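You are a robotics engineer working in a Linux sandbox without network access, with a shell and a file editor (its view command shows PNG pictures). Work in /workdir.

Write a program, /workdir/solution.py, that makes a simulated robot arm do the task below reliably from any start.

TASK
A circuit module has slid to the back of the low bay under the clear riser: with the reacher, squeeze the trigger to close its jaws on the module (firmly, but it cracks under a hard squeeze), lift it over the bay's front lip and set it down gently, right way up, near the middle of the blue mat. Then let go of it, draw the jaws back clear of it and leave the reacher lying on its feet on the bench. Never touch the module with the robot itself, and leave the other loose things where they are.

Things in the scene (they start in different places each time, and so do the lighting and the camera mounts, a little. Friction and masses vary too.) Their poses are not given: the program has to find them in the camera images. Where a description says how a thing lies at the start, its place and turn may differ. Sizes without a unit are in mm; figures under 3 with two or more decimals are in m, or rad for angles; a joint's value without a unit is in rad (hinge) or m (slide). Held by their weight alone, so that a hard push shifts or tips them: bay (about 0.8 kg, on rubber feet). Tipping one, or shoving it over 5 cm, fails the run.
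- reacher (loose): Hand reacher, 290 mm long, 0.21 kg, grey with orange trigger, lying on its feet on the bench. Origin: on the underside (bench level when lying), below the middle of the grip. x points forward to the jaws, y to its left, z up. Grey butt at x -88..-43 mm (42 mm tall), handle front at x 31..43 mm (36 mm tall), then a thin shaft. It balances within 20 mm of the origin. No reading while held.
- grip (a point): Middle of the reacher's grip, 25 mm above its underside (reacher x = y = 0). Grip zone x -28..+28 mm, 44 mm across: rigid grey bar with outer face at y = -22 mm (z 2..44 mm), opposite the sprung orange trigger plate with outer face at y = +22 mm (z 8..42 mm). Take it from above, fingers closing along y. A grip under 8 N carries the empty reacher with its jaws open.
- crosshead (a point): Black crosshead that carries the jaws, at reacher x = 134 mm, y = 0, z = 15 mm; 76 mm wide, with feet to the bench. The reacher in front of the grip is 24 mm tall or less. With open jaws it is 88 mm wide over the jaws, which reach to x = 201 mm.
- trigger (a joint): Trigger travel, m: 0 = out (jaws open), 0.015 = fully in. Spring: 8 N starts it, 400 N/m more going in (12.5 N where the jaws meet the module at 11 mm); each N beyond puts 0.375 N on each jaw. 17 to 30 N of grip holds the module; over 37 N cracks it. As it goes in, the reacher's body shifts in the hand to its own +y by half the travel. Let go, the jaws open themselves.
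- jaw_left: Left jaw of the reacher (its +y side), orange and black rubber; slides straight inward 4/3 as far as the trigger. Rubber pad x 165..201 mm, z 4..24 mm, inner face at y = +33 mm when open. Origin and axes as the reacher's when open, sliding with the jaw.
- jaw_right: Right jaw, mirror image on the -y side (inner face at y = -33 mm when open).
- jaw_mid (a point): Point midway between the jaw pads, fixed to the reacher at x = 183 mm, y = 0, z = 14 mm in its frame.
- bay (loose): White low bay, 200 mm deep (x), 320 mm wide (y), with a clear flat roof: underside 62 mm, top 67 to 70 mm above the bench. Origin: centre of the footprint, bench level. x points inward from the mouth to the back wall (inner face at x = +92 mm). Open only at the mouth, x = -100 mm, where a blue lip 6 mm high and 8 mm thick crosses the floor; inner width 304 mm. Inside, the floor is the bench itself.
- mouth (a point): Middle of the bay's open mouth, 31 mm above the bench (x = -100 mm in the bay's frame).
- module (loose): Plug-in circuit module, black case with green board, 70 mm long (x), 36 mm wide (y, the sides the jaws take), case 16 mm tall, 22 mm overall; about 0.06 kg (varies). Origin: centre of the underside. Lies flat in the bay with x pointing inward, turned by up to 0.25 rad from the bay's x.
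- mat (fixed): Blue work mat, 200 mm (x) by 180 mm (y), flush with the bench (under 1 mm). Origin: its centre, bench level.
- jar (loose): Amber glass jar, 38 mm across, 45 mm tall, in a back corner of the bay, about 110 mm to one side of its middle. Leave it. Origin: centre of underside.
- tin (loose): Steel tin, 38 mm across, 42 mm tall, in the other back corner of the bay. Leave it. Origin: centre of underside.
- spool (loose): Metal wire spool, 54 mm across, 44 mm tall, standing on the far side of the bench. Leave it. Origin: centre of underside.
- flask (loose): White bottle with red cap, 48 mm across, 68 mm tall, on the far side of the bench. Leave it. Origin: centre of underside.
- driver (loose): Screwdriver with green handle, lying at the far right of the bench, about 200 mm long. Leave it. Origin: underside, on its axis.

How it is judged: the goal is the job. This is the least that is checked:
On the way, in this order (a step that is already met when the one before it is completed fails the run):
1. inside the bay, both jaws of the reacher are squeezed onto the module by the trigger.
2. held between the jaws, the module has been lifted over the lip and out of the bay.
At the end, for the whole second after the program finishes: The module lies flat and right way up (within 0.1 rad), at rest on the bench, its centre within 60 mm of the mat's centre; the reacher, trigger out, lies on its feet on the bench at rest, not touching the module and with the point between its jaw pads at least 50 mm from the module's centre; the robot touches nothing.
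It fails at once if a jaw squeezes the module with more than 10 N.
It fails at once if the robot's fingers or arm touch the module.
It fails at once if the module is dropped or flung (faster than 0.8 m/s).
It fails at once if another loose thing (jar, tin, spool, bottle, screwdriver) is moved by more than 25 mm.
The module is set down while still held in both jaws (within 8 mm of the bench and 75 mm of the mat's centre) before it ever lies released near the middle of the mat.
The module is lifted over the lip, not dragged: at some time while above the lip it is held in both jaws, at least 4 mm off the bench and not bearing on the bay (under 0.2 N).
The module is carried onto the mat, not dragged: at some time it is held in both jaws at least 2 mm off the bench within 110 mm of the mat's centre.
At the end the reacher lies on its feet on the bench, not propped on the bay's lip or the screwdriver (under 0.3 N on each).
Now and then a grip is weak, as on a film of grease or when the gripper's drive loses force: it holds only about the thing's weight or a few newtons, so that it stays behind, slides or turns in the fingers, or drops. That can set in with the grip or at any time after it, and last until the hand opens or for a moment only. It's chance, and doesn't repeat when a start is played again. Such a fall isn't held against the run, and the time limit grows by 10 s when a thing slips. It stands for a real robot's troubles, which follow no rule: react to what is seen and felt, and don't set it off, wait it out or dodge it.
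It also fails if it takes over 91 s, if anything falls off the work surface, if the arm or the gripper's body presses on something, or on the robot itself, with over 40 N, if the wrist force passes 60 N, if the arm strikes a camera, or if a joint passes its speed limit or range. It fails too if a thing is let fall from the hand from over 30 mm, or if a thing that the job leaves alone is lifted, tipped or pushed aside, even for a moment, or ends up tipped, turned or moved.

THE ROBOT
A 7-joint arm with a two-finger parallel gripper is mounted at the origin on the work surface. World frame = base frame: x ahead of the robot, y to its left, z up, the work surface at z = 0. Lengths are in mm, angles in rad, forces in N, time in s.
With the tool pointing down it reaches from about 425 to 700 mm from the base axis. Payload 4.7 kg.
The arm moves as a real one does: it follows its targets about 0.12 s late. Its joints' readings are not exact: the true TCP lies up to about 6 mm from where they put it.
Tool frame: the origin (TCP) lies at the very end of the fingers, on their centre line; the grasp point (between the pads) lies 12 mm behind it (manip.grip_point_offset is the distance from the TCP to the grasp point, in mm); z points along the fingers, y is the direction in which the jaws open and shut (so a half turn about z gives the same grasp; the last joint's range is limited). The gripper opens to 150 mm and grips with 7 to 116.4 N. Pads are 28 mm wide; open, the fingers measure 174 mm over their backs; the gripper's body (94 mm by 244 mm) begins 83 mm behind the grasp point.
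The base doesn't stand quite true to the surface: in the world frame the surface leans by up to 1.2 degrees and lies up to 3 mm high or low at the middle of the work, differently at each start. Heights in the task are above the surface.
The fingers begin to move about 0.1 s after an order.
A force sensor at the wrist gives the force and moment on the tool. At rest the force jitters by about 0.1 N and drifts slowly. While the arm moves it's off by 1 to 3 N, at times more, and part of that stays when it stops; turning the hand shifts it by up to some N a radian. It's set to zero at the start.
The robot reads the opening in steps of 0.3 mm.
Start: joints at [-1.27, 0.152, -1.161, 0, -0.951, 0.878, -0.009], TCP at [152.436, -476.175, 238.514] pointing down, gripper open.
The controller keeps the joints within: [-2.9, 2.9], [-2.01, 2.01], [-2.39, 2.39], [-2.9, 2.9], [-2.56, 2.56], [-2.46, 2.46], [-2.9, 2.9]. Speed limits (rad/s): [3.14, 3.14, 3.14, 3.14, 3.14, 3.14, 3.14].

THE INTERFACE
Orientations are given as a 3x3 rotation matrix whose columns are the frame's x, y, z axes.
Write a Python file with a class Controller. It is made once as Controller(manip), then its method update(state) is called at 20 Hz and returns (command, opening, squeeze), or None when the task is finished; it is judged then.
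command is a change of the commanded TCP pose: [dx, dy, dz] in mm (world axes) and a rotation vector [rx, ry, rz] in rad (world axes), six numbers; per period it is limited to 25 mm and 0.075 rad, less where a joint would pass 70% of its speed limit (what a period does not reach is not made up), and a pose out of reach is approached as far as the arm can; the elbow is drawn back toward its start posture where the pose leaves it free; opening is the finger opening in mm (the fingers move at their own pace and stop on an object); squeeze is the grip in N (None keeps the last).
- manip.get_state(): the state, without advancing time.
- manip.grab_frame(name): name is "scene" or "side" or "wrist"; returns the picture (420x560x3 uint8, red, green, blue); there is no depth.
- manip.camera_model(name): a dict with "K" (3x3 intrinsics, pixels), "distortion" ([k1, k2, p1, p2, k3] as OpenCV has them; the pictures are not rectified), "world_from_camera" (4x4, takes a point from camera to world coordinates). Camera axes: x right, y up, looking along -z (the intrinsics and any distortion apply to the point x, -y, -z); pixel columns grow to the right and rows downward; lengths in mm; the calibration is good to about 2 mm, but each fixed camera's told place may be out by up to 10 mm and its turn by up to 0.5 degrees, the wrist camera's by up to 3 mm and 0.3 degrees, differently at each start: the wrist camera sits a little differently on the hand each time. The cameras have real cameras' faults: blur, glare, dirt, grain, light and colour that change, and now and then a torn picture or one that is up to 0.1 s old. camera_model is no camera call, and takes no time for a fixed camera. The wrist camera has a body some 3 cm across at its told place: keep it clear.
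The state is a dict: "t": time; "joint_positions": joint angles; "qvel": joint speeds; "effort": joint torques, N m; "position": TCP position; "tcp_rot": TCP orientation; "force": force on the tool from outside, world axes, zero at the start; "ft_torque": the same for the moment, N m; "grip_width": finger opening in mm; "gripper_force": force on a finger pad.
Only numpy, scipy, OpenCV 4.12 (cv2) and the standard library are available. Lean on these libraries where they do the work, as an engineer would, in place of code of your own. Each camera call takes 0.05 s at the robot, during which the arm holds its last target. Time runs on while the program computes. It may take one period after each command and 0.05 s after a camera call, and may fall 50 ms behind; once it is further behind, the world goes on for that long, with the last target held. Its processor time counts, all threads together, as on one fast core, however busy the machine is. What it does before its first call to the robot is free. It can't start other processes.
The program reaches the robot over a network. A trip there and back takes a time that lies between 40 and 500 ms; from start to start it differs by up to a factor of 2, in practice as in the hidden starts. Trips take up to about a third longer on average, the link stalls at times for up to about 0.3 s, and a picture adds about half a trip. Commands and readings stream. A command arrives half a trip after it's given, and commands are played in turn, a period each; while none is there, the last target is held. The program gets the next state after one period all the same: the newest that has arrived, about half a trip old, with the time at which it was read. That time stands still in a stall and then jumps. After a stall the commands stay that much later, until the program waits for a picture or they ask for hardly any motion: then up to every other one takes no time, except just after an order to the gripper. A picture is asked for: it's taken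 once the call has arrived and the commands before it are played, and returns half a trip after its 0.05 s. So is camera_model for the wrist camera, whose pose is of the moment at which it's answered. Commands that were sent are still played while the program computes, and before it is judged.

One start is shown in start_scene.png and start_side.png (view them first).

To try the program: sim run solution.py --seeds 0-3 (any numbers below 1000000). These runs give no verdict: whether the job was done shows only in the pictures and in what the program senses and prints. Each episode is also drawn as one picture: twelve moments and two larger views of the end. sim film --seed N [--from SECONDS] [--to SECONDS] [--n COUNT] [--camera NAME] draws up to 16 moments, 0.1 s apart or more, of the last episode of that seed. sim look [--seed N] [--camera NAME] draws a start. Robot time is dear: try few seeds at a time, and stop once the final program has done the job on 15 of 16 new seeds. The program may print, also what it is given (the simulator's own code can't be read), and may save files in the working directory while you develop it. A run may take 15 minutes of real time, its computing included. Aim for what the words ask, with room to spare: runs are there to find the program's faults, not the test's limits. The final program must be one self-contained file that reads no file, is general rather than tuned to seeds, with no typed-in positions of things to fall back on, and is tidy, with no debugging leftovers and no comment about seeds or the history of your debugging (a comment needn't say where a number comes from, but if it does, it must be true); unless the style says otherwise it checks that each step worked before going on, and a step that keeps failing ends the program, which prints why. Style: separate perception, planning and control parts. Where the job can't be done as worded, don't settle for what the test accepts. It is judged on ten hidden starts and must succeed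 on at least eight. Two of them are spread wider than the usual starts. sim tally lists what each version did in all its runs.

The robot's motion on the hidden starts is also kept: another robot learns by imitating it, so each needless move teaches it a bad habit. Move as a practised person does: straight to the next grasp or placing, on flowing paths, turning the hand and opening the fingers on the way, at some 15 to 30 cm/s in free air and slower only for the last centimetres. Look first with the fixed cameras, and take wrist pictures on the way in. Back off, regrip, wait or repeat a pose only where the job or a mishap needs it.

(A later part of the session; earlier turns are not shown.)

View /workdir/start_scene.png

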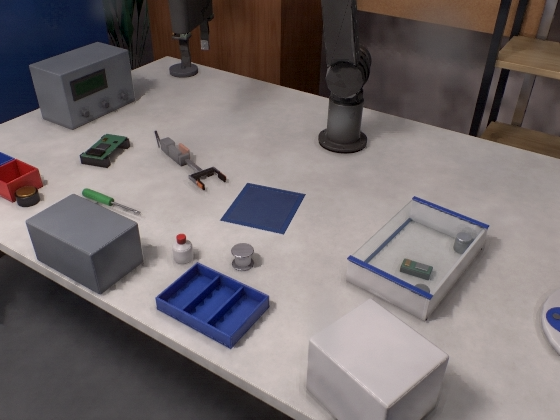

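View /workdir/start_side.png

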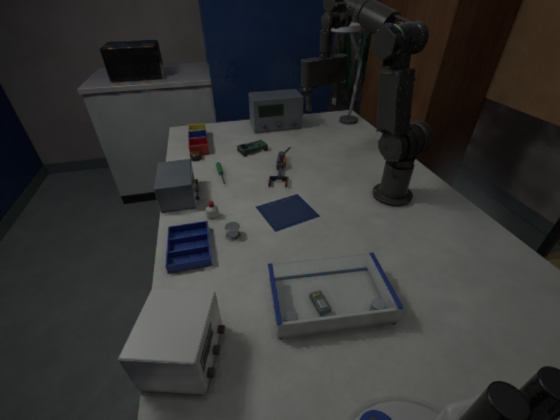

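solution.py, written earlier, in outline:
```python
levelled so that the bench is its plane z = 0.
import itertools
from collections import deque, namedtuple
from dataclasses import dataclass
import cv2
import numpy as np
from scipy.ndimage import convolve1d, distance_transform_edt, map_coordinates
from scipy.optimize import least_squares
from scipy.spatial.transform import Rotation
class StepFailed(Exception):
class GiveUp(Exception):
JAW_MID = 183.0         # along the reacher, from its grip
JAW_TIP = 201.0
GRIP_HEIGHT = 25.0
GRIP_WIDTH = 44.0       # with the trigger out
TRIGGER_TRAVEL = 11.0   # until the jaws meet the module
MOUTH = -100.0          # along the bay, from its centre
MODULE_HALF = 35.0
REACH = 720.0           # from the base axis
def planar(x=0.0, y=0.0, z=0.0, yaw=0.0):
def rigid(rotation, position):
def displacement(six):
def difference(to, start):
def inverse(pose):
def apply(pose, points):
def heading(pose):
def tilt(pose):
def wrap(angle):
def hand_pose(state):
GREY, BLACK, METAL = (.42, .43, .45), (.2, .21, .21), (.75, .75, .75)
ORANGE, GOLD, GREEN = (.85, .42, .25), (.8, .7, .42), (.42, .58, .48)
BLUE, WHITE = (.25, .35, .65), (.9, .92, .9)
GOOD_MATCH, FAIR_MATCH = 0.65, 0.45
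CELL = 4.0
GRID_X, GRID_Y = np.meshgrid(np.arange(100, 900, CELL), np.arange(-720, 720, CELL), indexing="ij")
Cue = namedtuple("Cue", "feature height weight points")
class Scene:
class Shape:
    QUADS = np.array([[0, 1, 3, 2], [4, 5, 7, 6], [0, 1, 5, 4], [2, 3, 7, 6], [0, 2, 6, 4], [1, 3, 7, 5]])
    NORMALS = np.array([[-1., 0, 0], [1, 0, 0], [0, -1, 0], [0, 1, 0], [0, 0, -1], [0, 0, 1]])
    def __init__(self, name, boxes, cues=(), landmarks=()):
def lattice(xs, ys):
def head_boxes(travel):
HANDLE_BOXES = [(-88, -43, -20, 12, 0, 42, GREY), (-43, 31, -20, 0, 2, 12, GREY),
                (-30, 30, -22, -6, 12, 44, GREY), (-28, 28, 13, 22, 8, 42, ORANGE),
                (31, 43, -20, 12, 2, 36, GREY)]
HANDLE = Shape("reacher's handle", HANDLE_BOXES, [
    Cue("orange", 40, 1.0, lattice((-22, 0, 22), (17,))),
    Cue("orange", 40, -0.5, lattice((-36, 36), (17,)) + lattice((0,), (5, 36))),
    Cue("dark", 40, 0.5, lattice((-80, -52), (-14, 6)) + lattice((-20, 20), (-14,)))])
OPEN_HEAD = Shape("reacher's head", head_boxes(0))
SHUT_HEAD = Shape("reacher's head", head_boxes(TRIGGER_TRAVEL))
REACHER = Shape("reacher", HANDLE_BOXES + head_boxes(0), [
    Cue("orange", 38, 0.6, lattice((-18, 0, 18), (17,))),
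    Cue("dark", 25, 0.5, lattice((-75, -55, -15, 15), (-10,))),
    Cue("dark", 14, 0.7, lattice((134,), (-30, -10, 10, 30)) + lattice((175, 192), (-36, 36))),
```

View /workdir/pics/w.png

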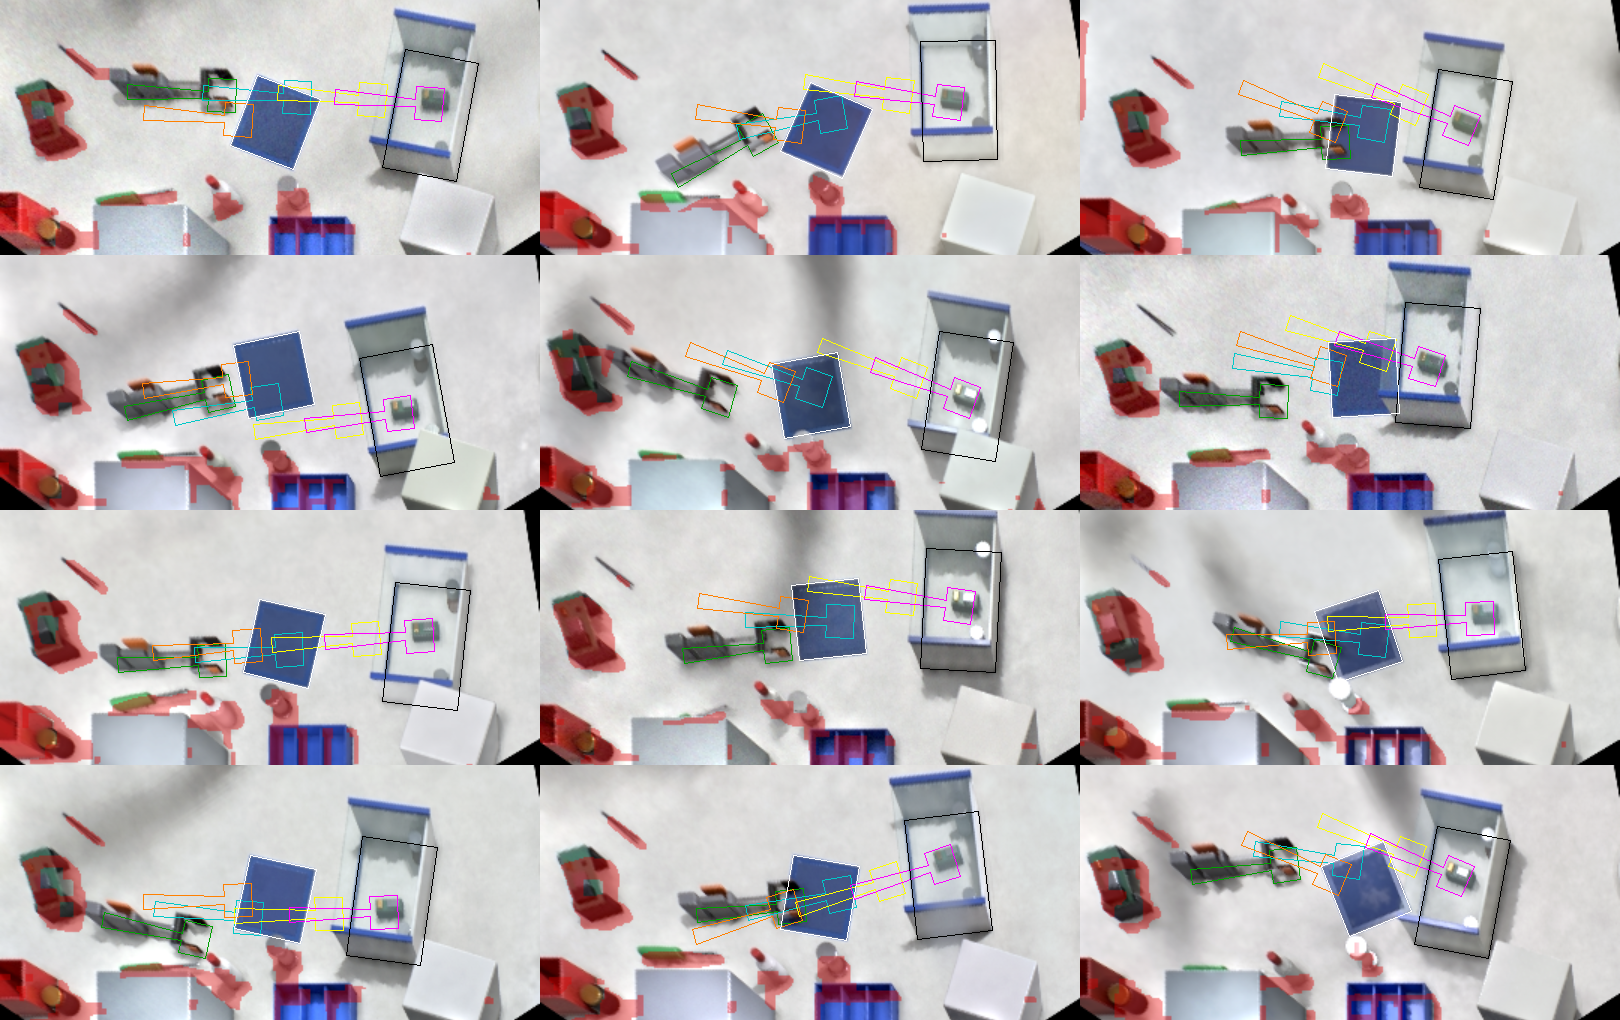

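```bash
cd /workdir; sim run dbg.py --seeds 0; cat > lg.py <<'E'
import pickle,sys,numpy as np
from solution import *
np.set_printoptions(precision=1,suppress=True,linewidth=190,floatmode='fixed')
r=pickle.load(open('data/r_%s.pkl'%sys.argv[1],'rb'));a,b,n=float(sys.argv[2]),float(sys.argv[3]),int(sys.argv[4])
for l in [l for l in r['log'] if a<=l['t']<=b][::n]:
    R=l['tcp_rot'];F=R.T@l['force'];T=R.T@l['ft_torque']
    print('%.2f %-22s'%(l['t'],'/'.join(x[-6:] for x in l['ph'].split('/'))),l['position']-l['tg'][:3,3],'z %.1f/%.1f'%(l['re'][2,3],l['rc'][2,3]),l['force'],'ty %.2f w %.1f g %.1f'%(T[1]-.08*F[0],l['grip_width'],l['gripper_force']))
E
python3 lg.py 70377 4 40 3
```

```text
seed 0: ran (24.21 s, 1.03 s of it while the program computed)
  peaks (forces smoothed over 0.04 s; joint_speed as a share of its limit): {'wrist_N': 14.28, 'joint_speed': 0.28}
  printed:
    id 70377
    1.1 survey cpu 0.62 (([ 0.009, 0.017, -3.041, 0.01 , -0.005, 0. ]), [([ 414. , -293. , 1.53]), ([473. , 427. , 1.38]), ([444. , 442. , 1.5])]) q [0.95] [0.92] [0.61] [0.84] [0.43] [0.78] [0.81] [0.9] [0.85] [0.88 0.85]
    3.4 handle cpu 0.04 [-2.37 4.66 0.648 0.  0.  0.007] q [0.84]
    8.7 held cpu 0.04 [([ 3.611, 2.246, -6.426, -0. , -0.057, 0.006])] q [0.83 0.8 ]
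    13.7 held cpu 0.09 [([-1.065, 2.104, -0.26 , -0. , 0.017, -0.003]), ([182.236, -0. , 2.67 , 0. , -0.009, -0. ])] q [0.63 0.77]
    22.8 lying cpu 0.16 (([ 1.041, -8.917, -2.131, 0.005, -0.013, -0.006]), (262.2)) q [0.7] [0.79] [0.74 0.76]
    22.8 lying cpu 0.06 (([-0.826, -3.914, -4.415, 0.014, -0.016, -0.004]), (4.0)) q [0.8] [0.78] [0.81 0.81]
    Done: the module is on the mat and the reacher lies clear of it.
seed 0 drawn, picture: /workdir/pics/film_14_0.png
1 run
4.03 eacher/move            [-42.8  17.7  31.2] z 97.3/66.0 [-0.8  0.6  3.6] ty -0.06 w 84.1 g 0.0
4.17 eacher/move            [-31.3  12.5  33.9] z 81.0/47.1 [ 0.5 -1.7  3.2] ty 0.09 w 84.1 g 0.0
4.31 eacher/move            [-15.8   5.8  36.3] z 64.7/28.4 [ 0.9 -0.5  2.1] ty -0.02 w 84.1 g 0.0
4.47 eacher/move            [-3.6  0.4 32.6] z 46.1/13.5 [0.8 0.4 1.0] ty -0.04 w 84.1 g 0.0
4.62 eacher/move            [ 2.4 -2.9 28.1] z 32.4/4.3 [ 1.7 -1.4  2.9] ty 0.05 w 84.1 g 0.0
4.77 eacher/move            [ 1.8 -2.1 16.2] z 16.8/0.6 [-0.3 -1.6  2.6] ty 0.10 w 84.1 g 0.0
4.92 eacher/move            [-1.0  0.9  6.1] z 6.1/0.0 [ 0.6 -0.4  2.6] ty 0.00 w 84.1 g 0.0
5.08 eacher/wait            [-0.4  0.5  1.3] z 1.3/0.0 [ 0.6 -0.8  2.3] ty 0.02 w 84.1 g 0.0
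5.20 eacher/wait            [-0.1  0.4  0.4] z 0.4/0.0 [ 0.3 -0.7  2.6] ty 0.02 w 84.1 g 0.0
5.37 eacher/wait            [0.1 0.2 0.2] z 0.2/0.0 [ 0.5 -0.5  3.0] ty 0.01 w 63.5 g 0.0
5.53 eacher/wait            [0.3 0.1 0.2] z 0.2/0.0 [ 0.9 -0.0  4.5] ty 0.14 w 44.2 g 7.5
5.67 module/move            [0.3 0.1 0.0] z 0.2/0.2 [ 0.8 -0.4  3.2] ty 0.02 w 44.2 g 7.6
5.81 module/move            [ 0.3  0.1 -2.5] z 0.2/2.6 [0.3 0.1 3.7] ty 0.06 w 44.2 g 7.6
5.95 module/move            [ 0.3 -3.7 -8.3] z 0.2/8.4 [0.2 0.1 3.9] ty 0.08 w 44.2 g 7.6
6.11 module/move            [ -0.0 -22.8 -13.6] z 0.2/13.6 [0.1 0.0 3.9] ty 0.08 w 44.2 g 7.6
6.28 module/move            [ -1.4 -55.9 -12.2] z 4.1/15.7 [-0.4 -0.8 -0.3] ty 0.07 w 43.9 g 7.6
6.42 module/move            [ -2.5 -85.7  -5.0] z 12.8/17.0 [ 0.3 -3.0  1.1] ty 0.04 w 43.9 g 7.6
6.57 module/move            [ -1.5 -88.1  -3.6] z 15.4/18.2 [0.9 0.8 0.7] ty 0.34 w 43.9 g 7.6
6.72 module/move            [ -1.1 -85.8  -2.9] z 17.2/19.3 [ 1.0 -1.3  1.6] ty 0.05 w 43.9 g 7.6
6.88 module/move            [ -1.3 -84.3  -2.2] z 18.5/19.9 [ 1.3 -1.0  2.4] ty 0.08 w 43.9 g 7.6
7.03 module/move            [ -1.4 -82.1  -1.1] z 19.7/20.0 [ 0.4 -1.2  1.3] ty 0.09 w 43.9 g 7.6
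7.17 module/move            [ -1.5 -81.7  -0.4] z 20.4/20.0 [-0.3 -0.3  1.6] ty -0.02 w 43.9 g 7.6
7.32 module/move            [ -1.7 -83.7  -0.2] z 20.6/20.0 [1.1 0.0 1.0] ty -0.03 w 43.9 g 7.6
7.47 module/move            [ -1.9 -76.4  -0.1] z 20.7/20.0 [-0.1  0.4  1.2] ty -0.03 w 43.9 g 7.6
7.59 module/move            [ -3.6 -64.2  -0.3] z 20.3/20.0 [ 0.6 -0.3  0.6] ty 0.04 w 43.9 g 7.6
7.76 module/move            [ -8.3 -27.8  -2.0] z 18.3/20.0 [-1.0  1.2  1.4] ty 0.03 w 43.9 g 7.6
7.92 module/e_hold/settle/wait [-6.4 -3.6 -1.5] z 18.6/20.0 [-0.1  2.3  1.6] ty -0.02 w 43.9 g 7.6
8.07 module/e_hold/settle/wait [-3.4  1.5 -0.6] z 19.4/20.0 [0.7 0.3 0.8] ty 0.01 w 43.9 g 7.6
8.78 module/land/move       [-0.5 -1.7 -0.2] z 14.2/14.3 [ 0.7 -0.4  0.8] ty 0.02 w 43.9 g 7.6
8.94 module/land/move       [ -2.3 -15.4  -1.0] z 14.2/15.1 [ 0.1 -1.2  0.6] ty 0.06 w 43.9 g 7.6
9.09 module/land/move       [ -5.8 -41.4  -2.6] z 14.4/16.5 [-0.7 -1.7  1.0] ty 0.08 w 43.9 g 7.6
9.24 module/land/move       [ -7.7 -57.4  -3.5] z 15.2/18.1 [0.2 0.5 0.4] ty 0.12 w 43.9 g 7.6
9.37 module/land/move       [ -9.2 -63.8  -3.7] z 16.2/19.2 [ 0.1 -1.0  0.8] ty 0.08 w 43.9 g 7.6
9.54 module/land/move       [ -5.7 -52.1  -1.6] z 18.1/19.1 [ 1.0 -0.5 -0.5] ty 0.12 w 43.9 g 7.6
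9.69 module/land/move       [ -1.8 -39.0   1.1] z 18.8/17.4 [ 1.1 -1.0  0.9] ty 0.15 w 43.9 g 7.6
9.84 module/land/move       [ -1.3 -25.7   5.8] z 18.8/12.8 [ 0.7 -0.5  1.4] ty 0.12 w 43.9 g 7.6
9.97 module/land/move       [ -1.0 -14.4   9.8] z 17.3/7.4 [-1.0  0.9  0.7] ty 0.13 w 43.9 g 7.6
10.13 module/land/move       [-0.2 -4.2  9.0] z 13.0/4.0 [ 0.8  0.8 -0.1] ty 0.16 w 43.9 g 7.6
10.28 module/land/move       [-1.1 -1.7  6.3] z 7.9/1.5 [-0.1 -0.7  0.2] ty 0.18 w 43.9 g 7.6
10.43 module/land/move       [ 0.6 -0.0  6.6] z 5.8/-0.9 [ 0.8 -0.3  0.9] ty 0.16 w 43.9 g 7.6
10.59 module/land/move       [2.6 1.3 7.2] z 4.3/-2.9 [ 0.5 -0.4  1.0] ty 0.14 w 43.9 g 7.6
10.74 module/land/move       [2.3 1.3 5.4] z 1.5/-3.8 [ 0.8 -1.0  1.1] ty 0.20 w 43.9 g 7.6
10.88 module/land/move       [1.2 0.6 2.5] z -1.5/-4.0 [ 0.6 -0.6  1.6] ty 0.23 w 43.9 g 7.6
11.04 module/land/wait       [0.5 0.3 0.7] z -3.3/-4.0 [ 0.7 -0.6  1.2] ty 0.24 w 43.9 g 7.6
11.19 module/land/wait       [0.3 0.2 0.3] z -3.7/-4.0 [ 0.5 -0.4  1.3] ty 0.24 w 43.9 g 7.6
11.32 module/land/wait       [0.3 0.2 0.2] z -3.8/-4.0 [ 0.4 -0.6  1.2] ty 0.25 w 43.9 g 7.6
11.48 module/land/move       [ 0.3  0.2 -0.2] z -0.0/0.2 [ 0.5 -0.5  1.2] ty 0.23 w 43.9 g 7.6
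11.63 module/rigger          [-0.3  0.2 -0.4] z -0.1/0.3 [ 0.5 -0.7  1.6] ty 0.23 w 43.9 g 7.6
11.78 module/rigger          [-1.0  0.3 -0.4] z -0.1/0.3 [ 0.9 -0.6  1.5] ty 0.26 w 42.7 g 9.3
11.94 module/rigger          [-1.7  0.4 -0.5] z -0.2/0.3 [ 1.1 -0.6  2.7] ty 0.38 w 32.5 g 14.3
12.08 module/rigger/wait     [-2.4  0.4 -1.0] z -0.7/0.3 [ 1.2 -0.8  5.8] ty 0.36 w 32.2 g 19.8
12.24 module/move            [-2.3  0.4 -1.7] z -0.8/0.9 [ 0.5 -1.3 13.1] ty 0.26 w 32.2 g 25.0
12.39 module/move            [-2.2  0.4 -7.2] z -0.8/6.4 [ 0.5 -1.3 12.4] ty 0.29 w 32.2 g 25.0
12.54 module/move            [ -2.2   0.5 -15.7] z -0.7/15.0 [ 0.4 -1.4  9.5] ty 0.31 w 32.2 g 25.0
12.68 module/move            [ -2.6   0.4 -19.6] z 0.1/19.6 [ 1.4 -0.1  0.9] ty 0.38 w 31.9 g 25.0
12.84 module/e_hold/settle/wait [ -5.0  -1.7 -11.2] z 8.9/20.0 [-0.8 -0.9  0.3] ty -0.01 w 31.9 g 25.0
12.99 module/e_hold/settle/wait [ 0.1  0.7 -2.8] z 17.2/20.0 [ 1.5 -0.3  0.8] ty 0.11 w 31.9 g 25.0
13.74 eliver/land/move       [ 0.0  0.5 -0.0] z 19.7/19.7 [ 0.4 -0.5 -0.1] ty 0.02 w 31.9 g 25.0
13.88 eliver/land/move       [-0.9  8.6  0.1] z 19.7/19.8 [ 0.4 -0.5 -0.2] ty 0.03 w 31.9 g 25.0
14.03 eliver/land/move       [-2.6 29.5  1.1] z 20.6/19.8 [-0.3 -0.2 -0.4] ty 0.05 w 31.9 g 25.0
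14.19 eliver/land/move       [-1.7 51.9  4.5] z 23.8/19.8 [1.1 1.8 0.8] ty 0.09 w 31.9 g 25.0
14.32 eliver/land/move       [-5.4 62.2  2.6] z 21.9/19.8 [-0.0  0.7 -0.6] ty -0.02 w 31.9 g 25.0
14.48 eliver/land/move       [-5.4 61.6  2.5] z 21.8/19.9 [0.2 0.2 0.6] ty -0.04 w 31.9 g 25.0
14.63 eliver/land/move       [-5.5 61.4  2.5] z 21.9/19.9 [ 0.6 -0.9 -0.4] ty 0.03 w 31.9 g 25.0
14.78 eliver/land/move       [-5.4 61.3  2.6] z 22.0/19.9 [ 0.5 -0.3  1.1] ty -0.02 w 31.9 g 25.0
14.92 eliver/land/move       [-5.9 64.6  2.9] z 22.0/19.7 [ 0.0 -1.3 -0.9] ty 0.06 w 31.9 g 25.0
15.09 eliver/land/move       [-5.4 59.7  3.7] z 22.1/18.9 [-0.5  0.6  0.0] ty -0.08 w 31.9 g 25.0
15.24 eliver/land/move       [-5.7 60.2  4.7] z 21.9/17.7 [ 1.2 -0.0 -0.6] ty -0.10 w 31.9 g 25.0
15.38 eliver/land/move       [-6.9 62.8  6.0] z 21.8/16.4 [ 1.1 -1.5  0.5] ty 0.04 w 31.9 g 25.0
15.53 eliver/land/move       [-9.7 64.5  6.6] z 21.2/15.2 [ 0.2 -0.6  0.5] ty -0.00 w 31.9 g 25.0
15.69 eliver/land/move       [-14.1  61.6   3.6] z 17.1/13.9 [ 0.8 -1.1 -1.3] ty 0.04 w 31.9 g 25.0
15.84 eliver/land/move       [-15.3  61.9   3.6] z 15.8/12.6 [ 1.0  0.3 -0.3] ty -0.07 w 31.9 g 25.0
15.99 eliver/land/move       [-13.8  57.6   4.6] z 14.7/10.6 [-0.0 -0.4  0.6] ty -0.01 w 31.9 g 25.0
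16.12 eliver/land/move       [-12.5  43.9   6.5] z 13.5/7.3 [ 1.0 -0.7 -0.4] ty -0.01 w 31.9 g 25.0
16.29 eliver/land/move       [-9.1 16.4  7.3] z 11.4/4.1 [ 0.7 -1.6  0.4] ty 0.08 w 31.9 g 25.0
16.40 eliver/land/move       [-6.4  0.6  7.4] z 9.1/1.7 [-0.7 -3.0  0.9] ty 0.08 w 31.9 g 25.0
16.58 eliver/land/move       [-1.0 -0.6  5.3] z 4.6/-0.7 [-0.5 -3.5 -1.0] ty -0.27 w 31.9 g 25.0
16.73 eliver/land/move       [-0.2  4.7  5.4] z 2.6/-2.8 [ 1.5  3.2 -0.0] ty 0.07 w 31.9 g 25.0
16.88 eliver/land/move       [0.4 1.7 4.9] z 1.1/-3.8 [ 1.0 -1.1 -0.0] ty -0.03 w 31.9 g 25.0
17.02 eliver/land/move       [2.9 1.6 4.1] z 0.0/-4.0 [ 0.2 -0.6  0.3] ty -0.01 w 31.9 g 25.0
17.18 eliver/land/wait       [3.3 3.0 2.3] z -1.8/-4.0 [0.6 1.2 2.1] ty -0.08 w 31.9 g 25.0
17.32 eliver/land/move       [2.8 1.9 0.3] z -0.1/-0.3 [0.9 1.4 7.9] ty 0.11 w 32.2 g 25.0
17.46 eliver/rigger          [ 3.3  1.6 -0.3] z -0.1/0.3 [1.0 1.6 8.0] ty 0.12 w 32.2 g 25.0
17.63 eliver/rigger          [ 4.1  1.4 -0.3] z -0.1/0.3 [0.9 1.6 7.9] ty 0.11 w 32.2 g 23.2
17.78 eliver/rigger          [ 4.8  1.2 -0.3] z -0.1/0.3 [0.7 1.7 7.5] ty 0.14 w 32.5 g 18.0
17.93 eliver/rigger/wait     [ 5.1  1.1 -0.4] z -0.2/0.3 [0.9 1.6 9.9] ty 0.15 w 32.8 g 12.8
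18.09 eliver/rigger/wait     [ 3.3  0.8 -0.6] z -0.3/0.3 [-3.1  0.9 14.3] ty 0.13 w 39.9 g 7.4
18.22 eliver/rigger/wait     [ 2.8  0.7 -0.6] z -0.3/0.3 [-2.1  0.9 13.2] ty 0.16 w 41.8 g 7.6
18.38 eliver/rigger/wait     [ 2.7  0.7 -0.6] z -0.3/0.3 [-2.0  1.1 13.2] ty 0.14 w 42.1 g 7.6
18.54 w_back/land/move       [ 2.7  0.7 -0.8] z -0.3/0.5 [-1.9  1.1 13.1] ty 0.15 w 42.1 g 7.6
18.68 w_back/land/move       [ 2.9  3.3 -2.1] z -0.3/1.8 [-2.0  1.1 13.2] ty 0.15 w 42.1 g 7.6
18.83 w_back/land/move       [ 3.6 13.9 -3.8] z -0.4/3.6 [-2.0  1.2 13.2] ty 0.14 w 42.1 g 7.6
18.98 w_back/land/move       [ 4.8 30.2 -4.4] z -0.3/4.4 [ 0.2  2.9 11.1] ty 0.42 w 43.6 g 7.6
19.14 w_back/land/move       [ 2.8 40.0 -4.3] z -0.1/4.6 [0.0 0.1 2.8] ty 0.16 w 43.9 g 7.6
19.27 w_back/land/move       [ 1.2 43.6 -3.4] z 0.8/4.6 [-1.2 -0.0  0.2] ty 0.14 w 43.9 g 7.6
19.43 w_back/land/move       [ 0.3 31.4 -0.3] z 3.0/3.6 [-0.3 -0.1  0.7] ty 0.12 w 43.9 g 7.6
19.56 w_back/land/move       [ 0.3 17.6  2.5] z 3.9/1.5 [ 0.8 -1.5  0.6] ty 0.16 w 43.9 g 7.6
19.73 w_back/land/move       [-1.3  1.7  4.2] z 3.6/-0.6 [-0.0 -0.8  0.9] ty 0.12 w 43.9 g 7.6
19.89 w_back/land/move       [-3.1 -4.1  3.3] z 1.6/-1.8 [-1.9 -3.3  0.4] ty 0.05 w 43.9 g 7.6
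20.04 w_back/land/move       [-0.6 -0.2  2.4] z 0.4/-2.0 [ 0.1 -0.8  0.8] ty 0.17 w 43.9 g 7.6
20.19 w_back/land/wait       [1.8 1.2 1.8] z -0.2/-2.0 [ 0.4 -1.0  1.8] ty 0.17 w 43.9 g 7.6
20.34 w_back/land/wait       [1.8 0.4 1.8] z -0.2/-2.0 [-0.0 -0.6  3.2] ty 0.16 w 43.9 g 7.6
20.48 w_back/land/move       [ 2.1  0.4 -0.3] z -0.0/0.3 [-0.5 -0.3  4.1] ty 0.21 w 43.9 g 7.6
20.62 let_go/wait            [ 2.3  0.3 -0.3] z -0.0/0.3 [-0.5 -0.2  4.5] ty 0.19 w 43.6 g 7.6
20.77 let_go/wait            [ 2.2 -0.3 -0.3] z 0.0/0.3 [ 0.5 -0.0  3.8] ty 0.30 w 43.9 g 7.6
20.94 let_go/move            [ 1.8 -1.1 -0.4] z -0.0/0.4 [ 0.5 -0.9  2.9] ty 0.10 w 66.0 g 0.0
21.07 let_go/move            [ 1.8 -0.8 -4.9] z -0.0/4.9 [ 0.6 -0.5  2.8] ty 0.08 w 82.6 g 0.0
21.23 let_go/move            [  1.2  -0.4 -22.5] z -0.2/22.3 [ 0.8 -0.5  2.9] ty 0.08 w 83.8 g 0.0
21.38 let_go/move            [ -1.6   1.3 -49.3] z 0.6/49.9 [ 0.2 -0.4  2.1] ty 0.06 w 84.1 g 0.0
21.52 let_go/move            [ -5.3   3.4 -60.4] z 13.1/73.5 [-1.6  0.4  0.9] ty 0.05 w 84.1 g 0.0
21.69 let_go/move            [ -0.8   0.5 -37.3] z 46.4/83.7 [-0.2 -0.3  3.7] ty 0.06 w 84.1 g 0.0
21.83 let_go/move            [  0.5  -0.0 -14.5] z 70.5/85.0 [2.0 0.1 4.3] ty 0.03 w 84.1 g 0.0
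21.97 let_go/settle/wait     [ 0.4 -0.1 -3.1] z 81.9/85.0 [ 0.2 -0.1  4.0] ty 0.06 w 84.1 g 0.0
```

View /workdir/pics/film_14_0.png

```bash
cd /workdir; cat > t4.py <<'E'
import pickle,sys
from solution import *
np.set_printoptions(precision=3,suppress=True,linewidth=190)
rows=[]
for k in sys.argv[1:]:
  r=pickle.load(open('data/r_%s.pkl'%k,'rb'));row=[]
  for n,i,a in r['calls']:
    if n!='held':continue
    V=[View(p[1],r['models'][p[0]],c) for p,c in zip(r['pics'][i-2:i],r['cams'])]
    try: ps=Perception.held(V,*a)
    except StepFailed: ps=[a[0]];print('fail')
    th=list(zip([OPEN_HEAD] if len(ps)==1 else [SHUT_HEAD,MODULE],ps));print(k,[difference(p,level(p)) for p in ps])
    for v in V:
        c=v.project(apply(a[0],(110,0,20))).astype(int)-(50,38);f=4
        im=cv2.resize(np.uint8(np.clip(v.image[c[1]:c[1]+76,c[0]:c[0]+104]*220,0,255)),None,fx=f,fy=f,interpolation=cv2.INTER_CUBIC)
        P=Patch(v,th,.6);s=v.image.copy();d=blur(P.draw(th),.5);s[P.origin[1]:P.origin[1]+d.shape[0],P.origin[0]:P.origin[0]+d.shape[1]]=d
        row.append(np.vstack([im,cv2.resize(np.uint8(np.clip(s[c[1]:c[1]+76,c[0]:c[0]+104]*220,0,255)),None,fx=f,fy=f,interpolation=cv2.INTER_CUBIC)]))
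  while len(row)%4: row.append(row[0]*0)
  rows+=[np.hstack(row[i:i+4]) for i in range(0,len(row),4)]
cv2.imwrite('pics/w.png',np.vstack(rows)[...,::-1])
E
python3 t4.py 70377
```

View /workdir/pics/w.png

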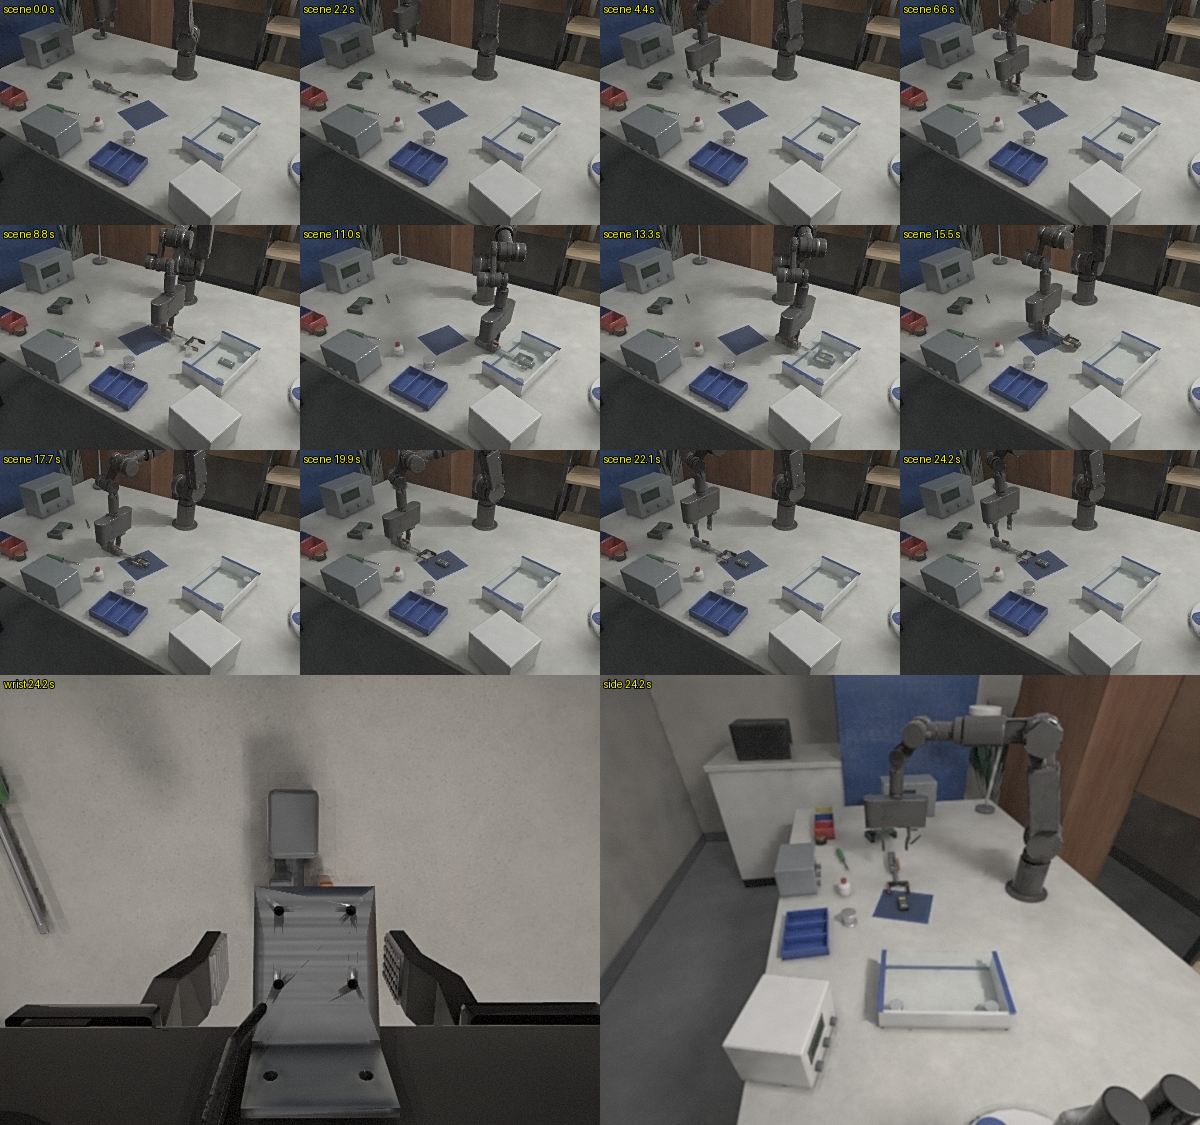

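```text
70377 [array([ 0.   ,  0.   , 14.154,  0.057, -0.003,  0.   ])]
70377 [array([ 0.   ,  0.   , 19.666, -0.017,  0.001,  0.   ]), array([ 0.   ,  0.   , 19.239, -0.008,  0.   ,  0.   ])]
```

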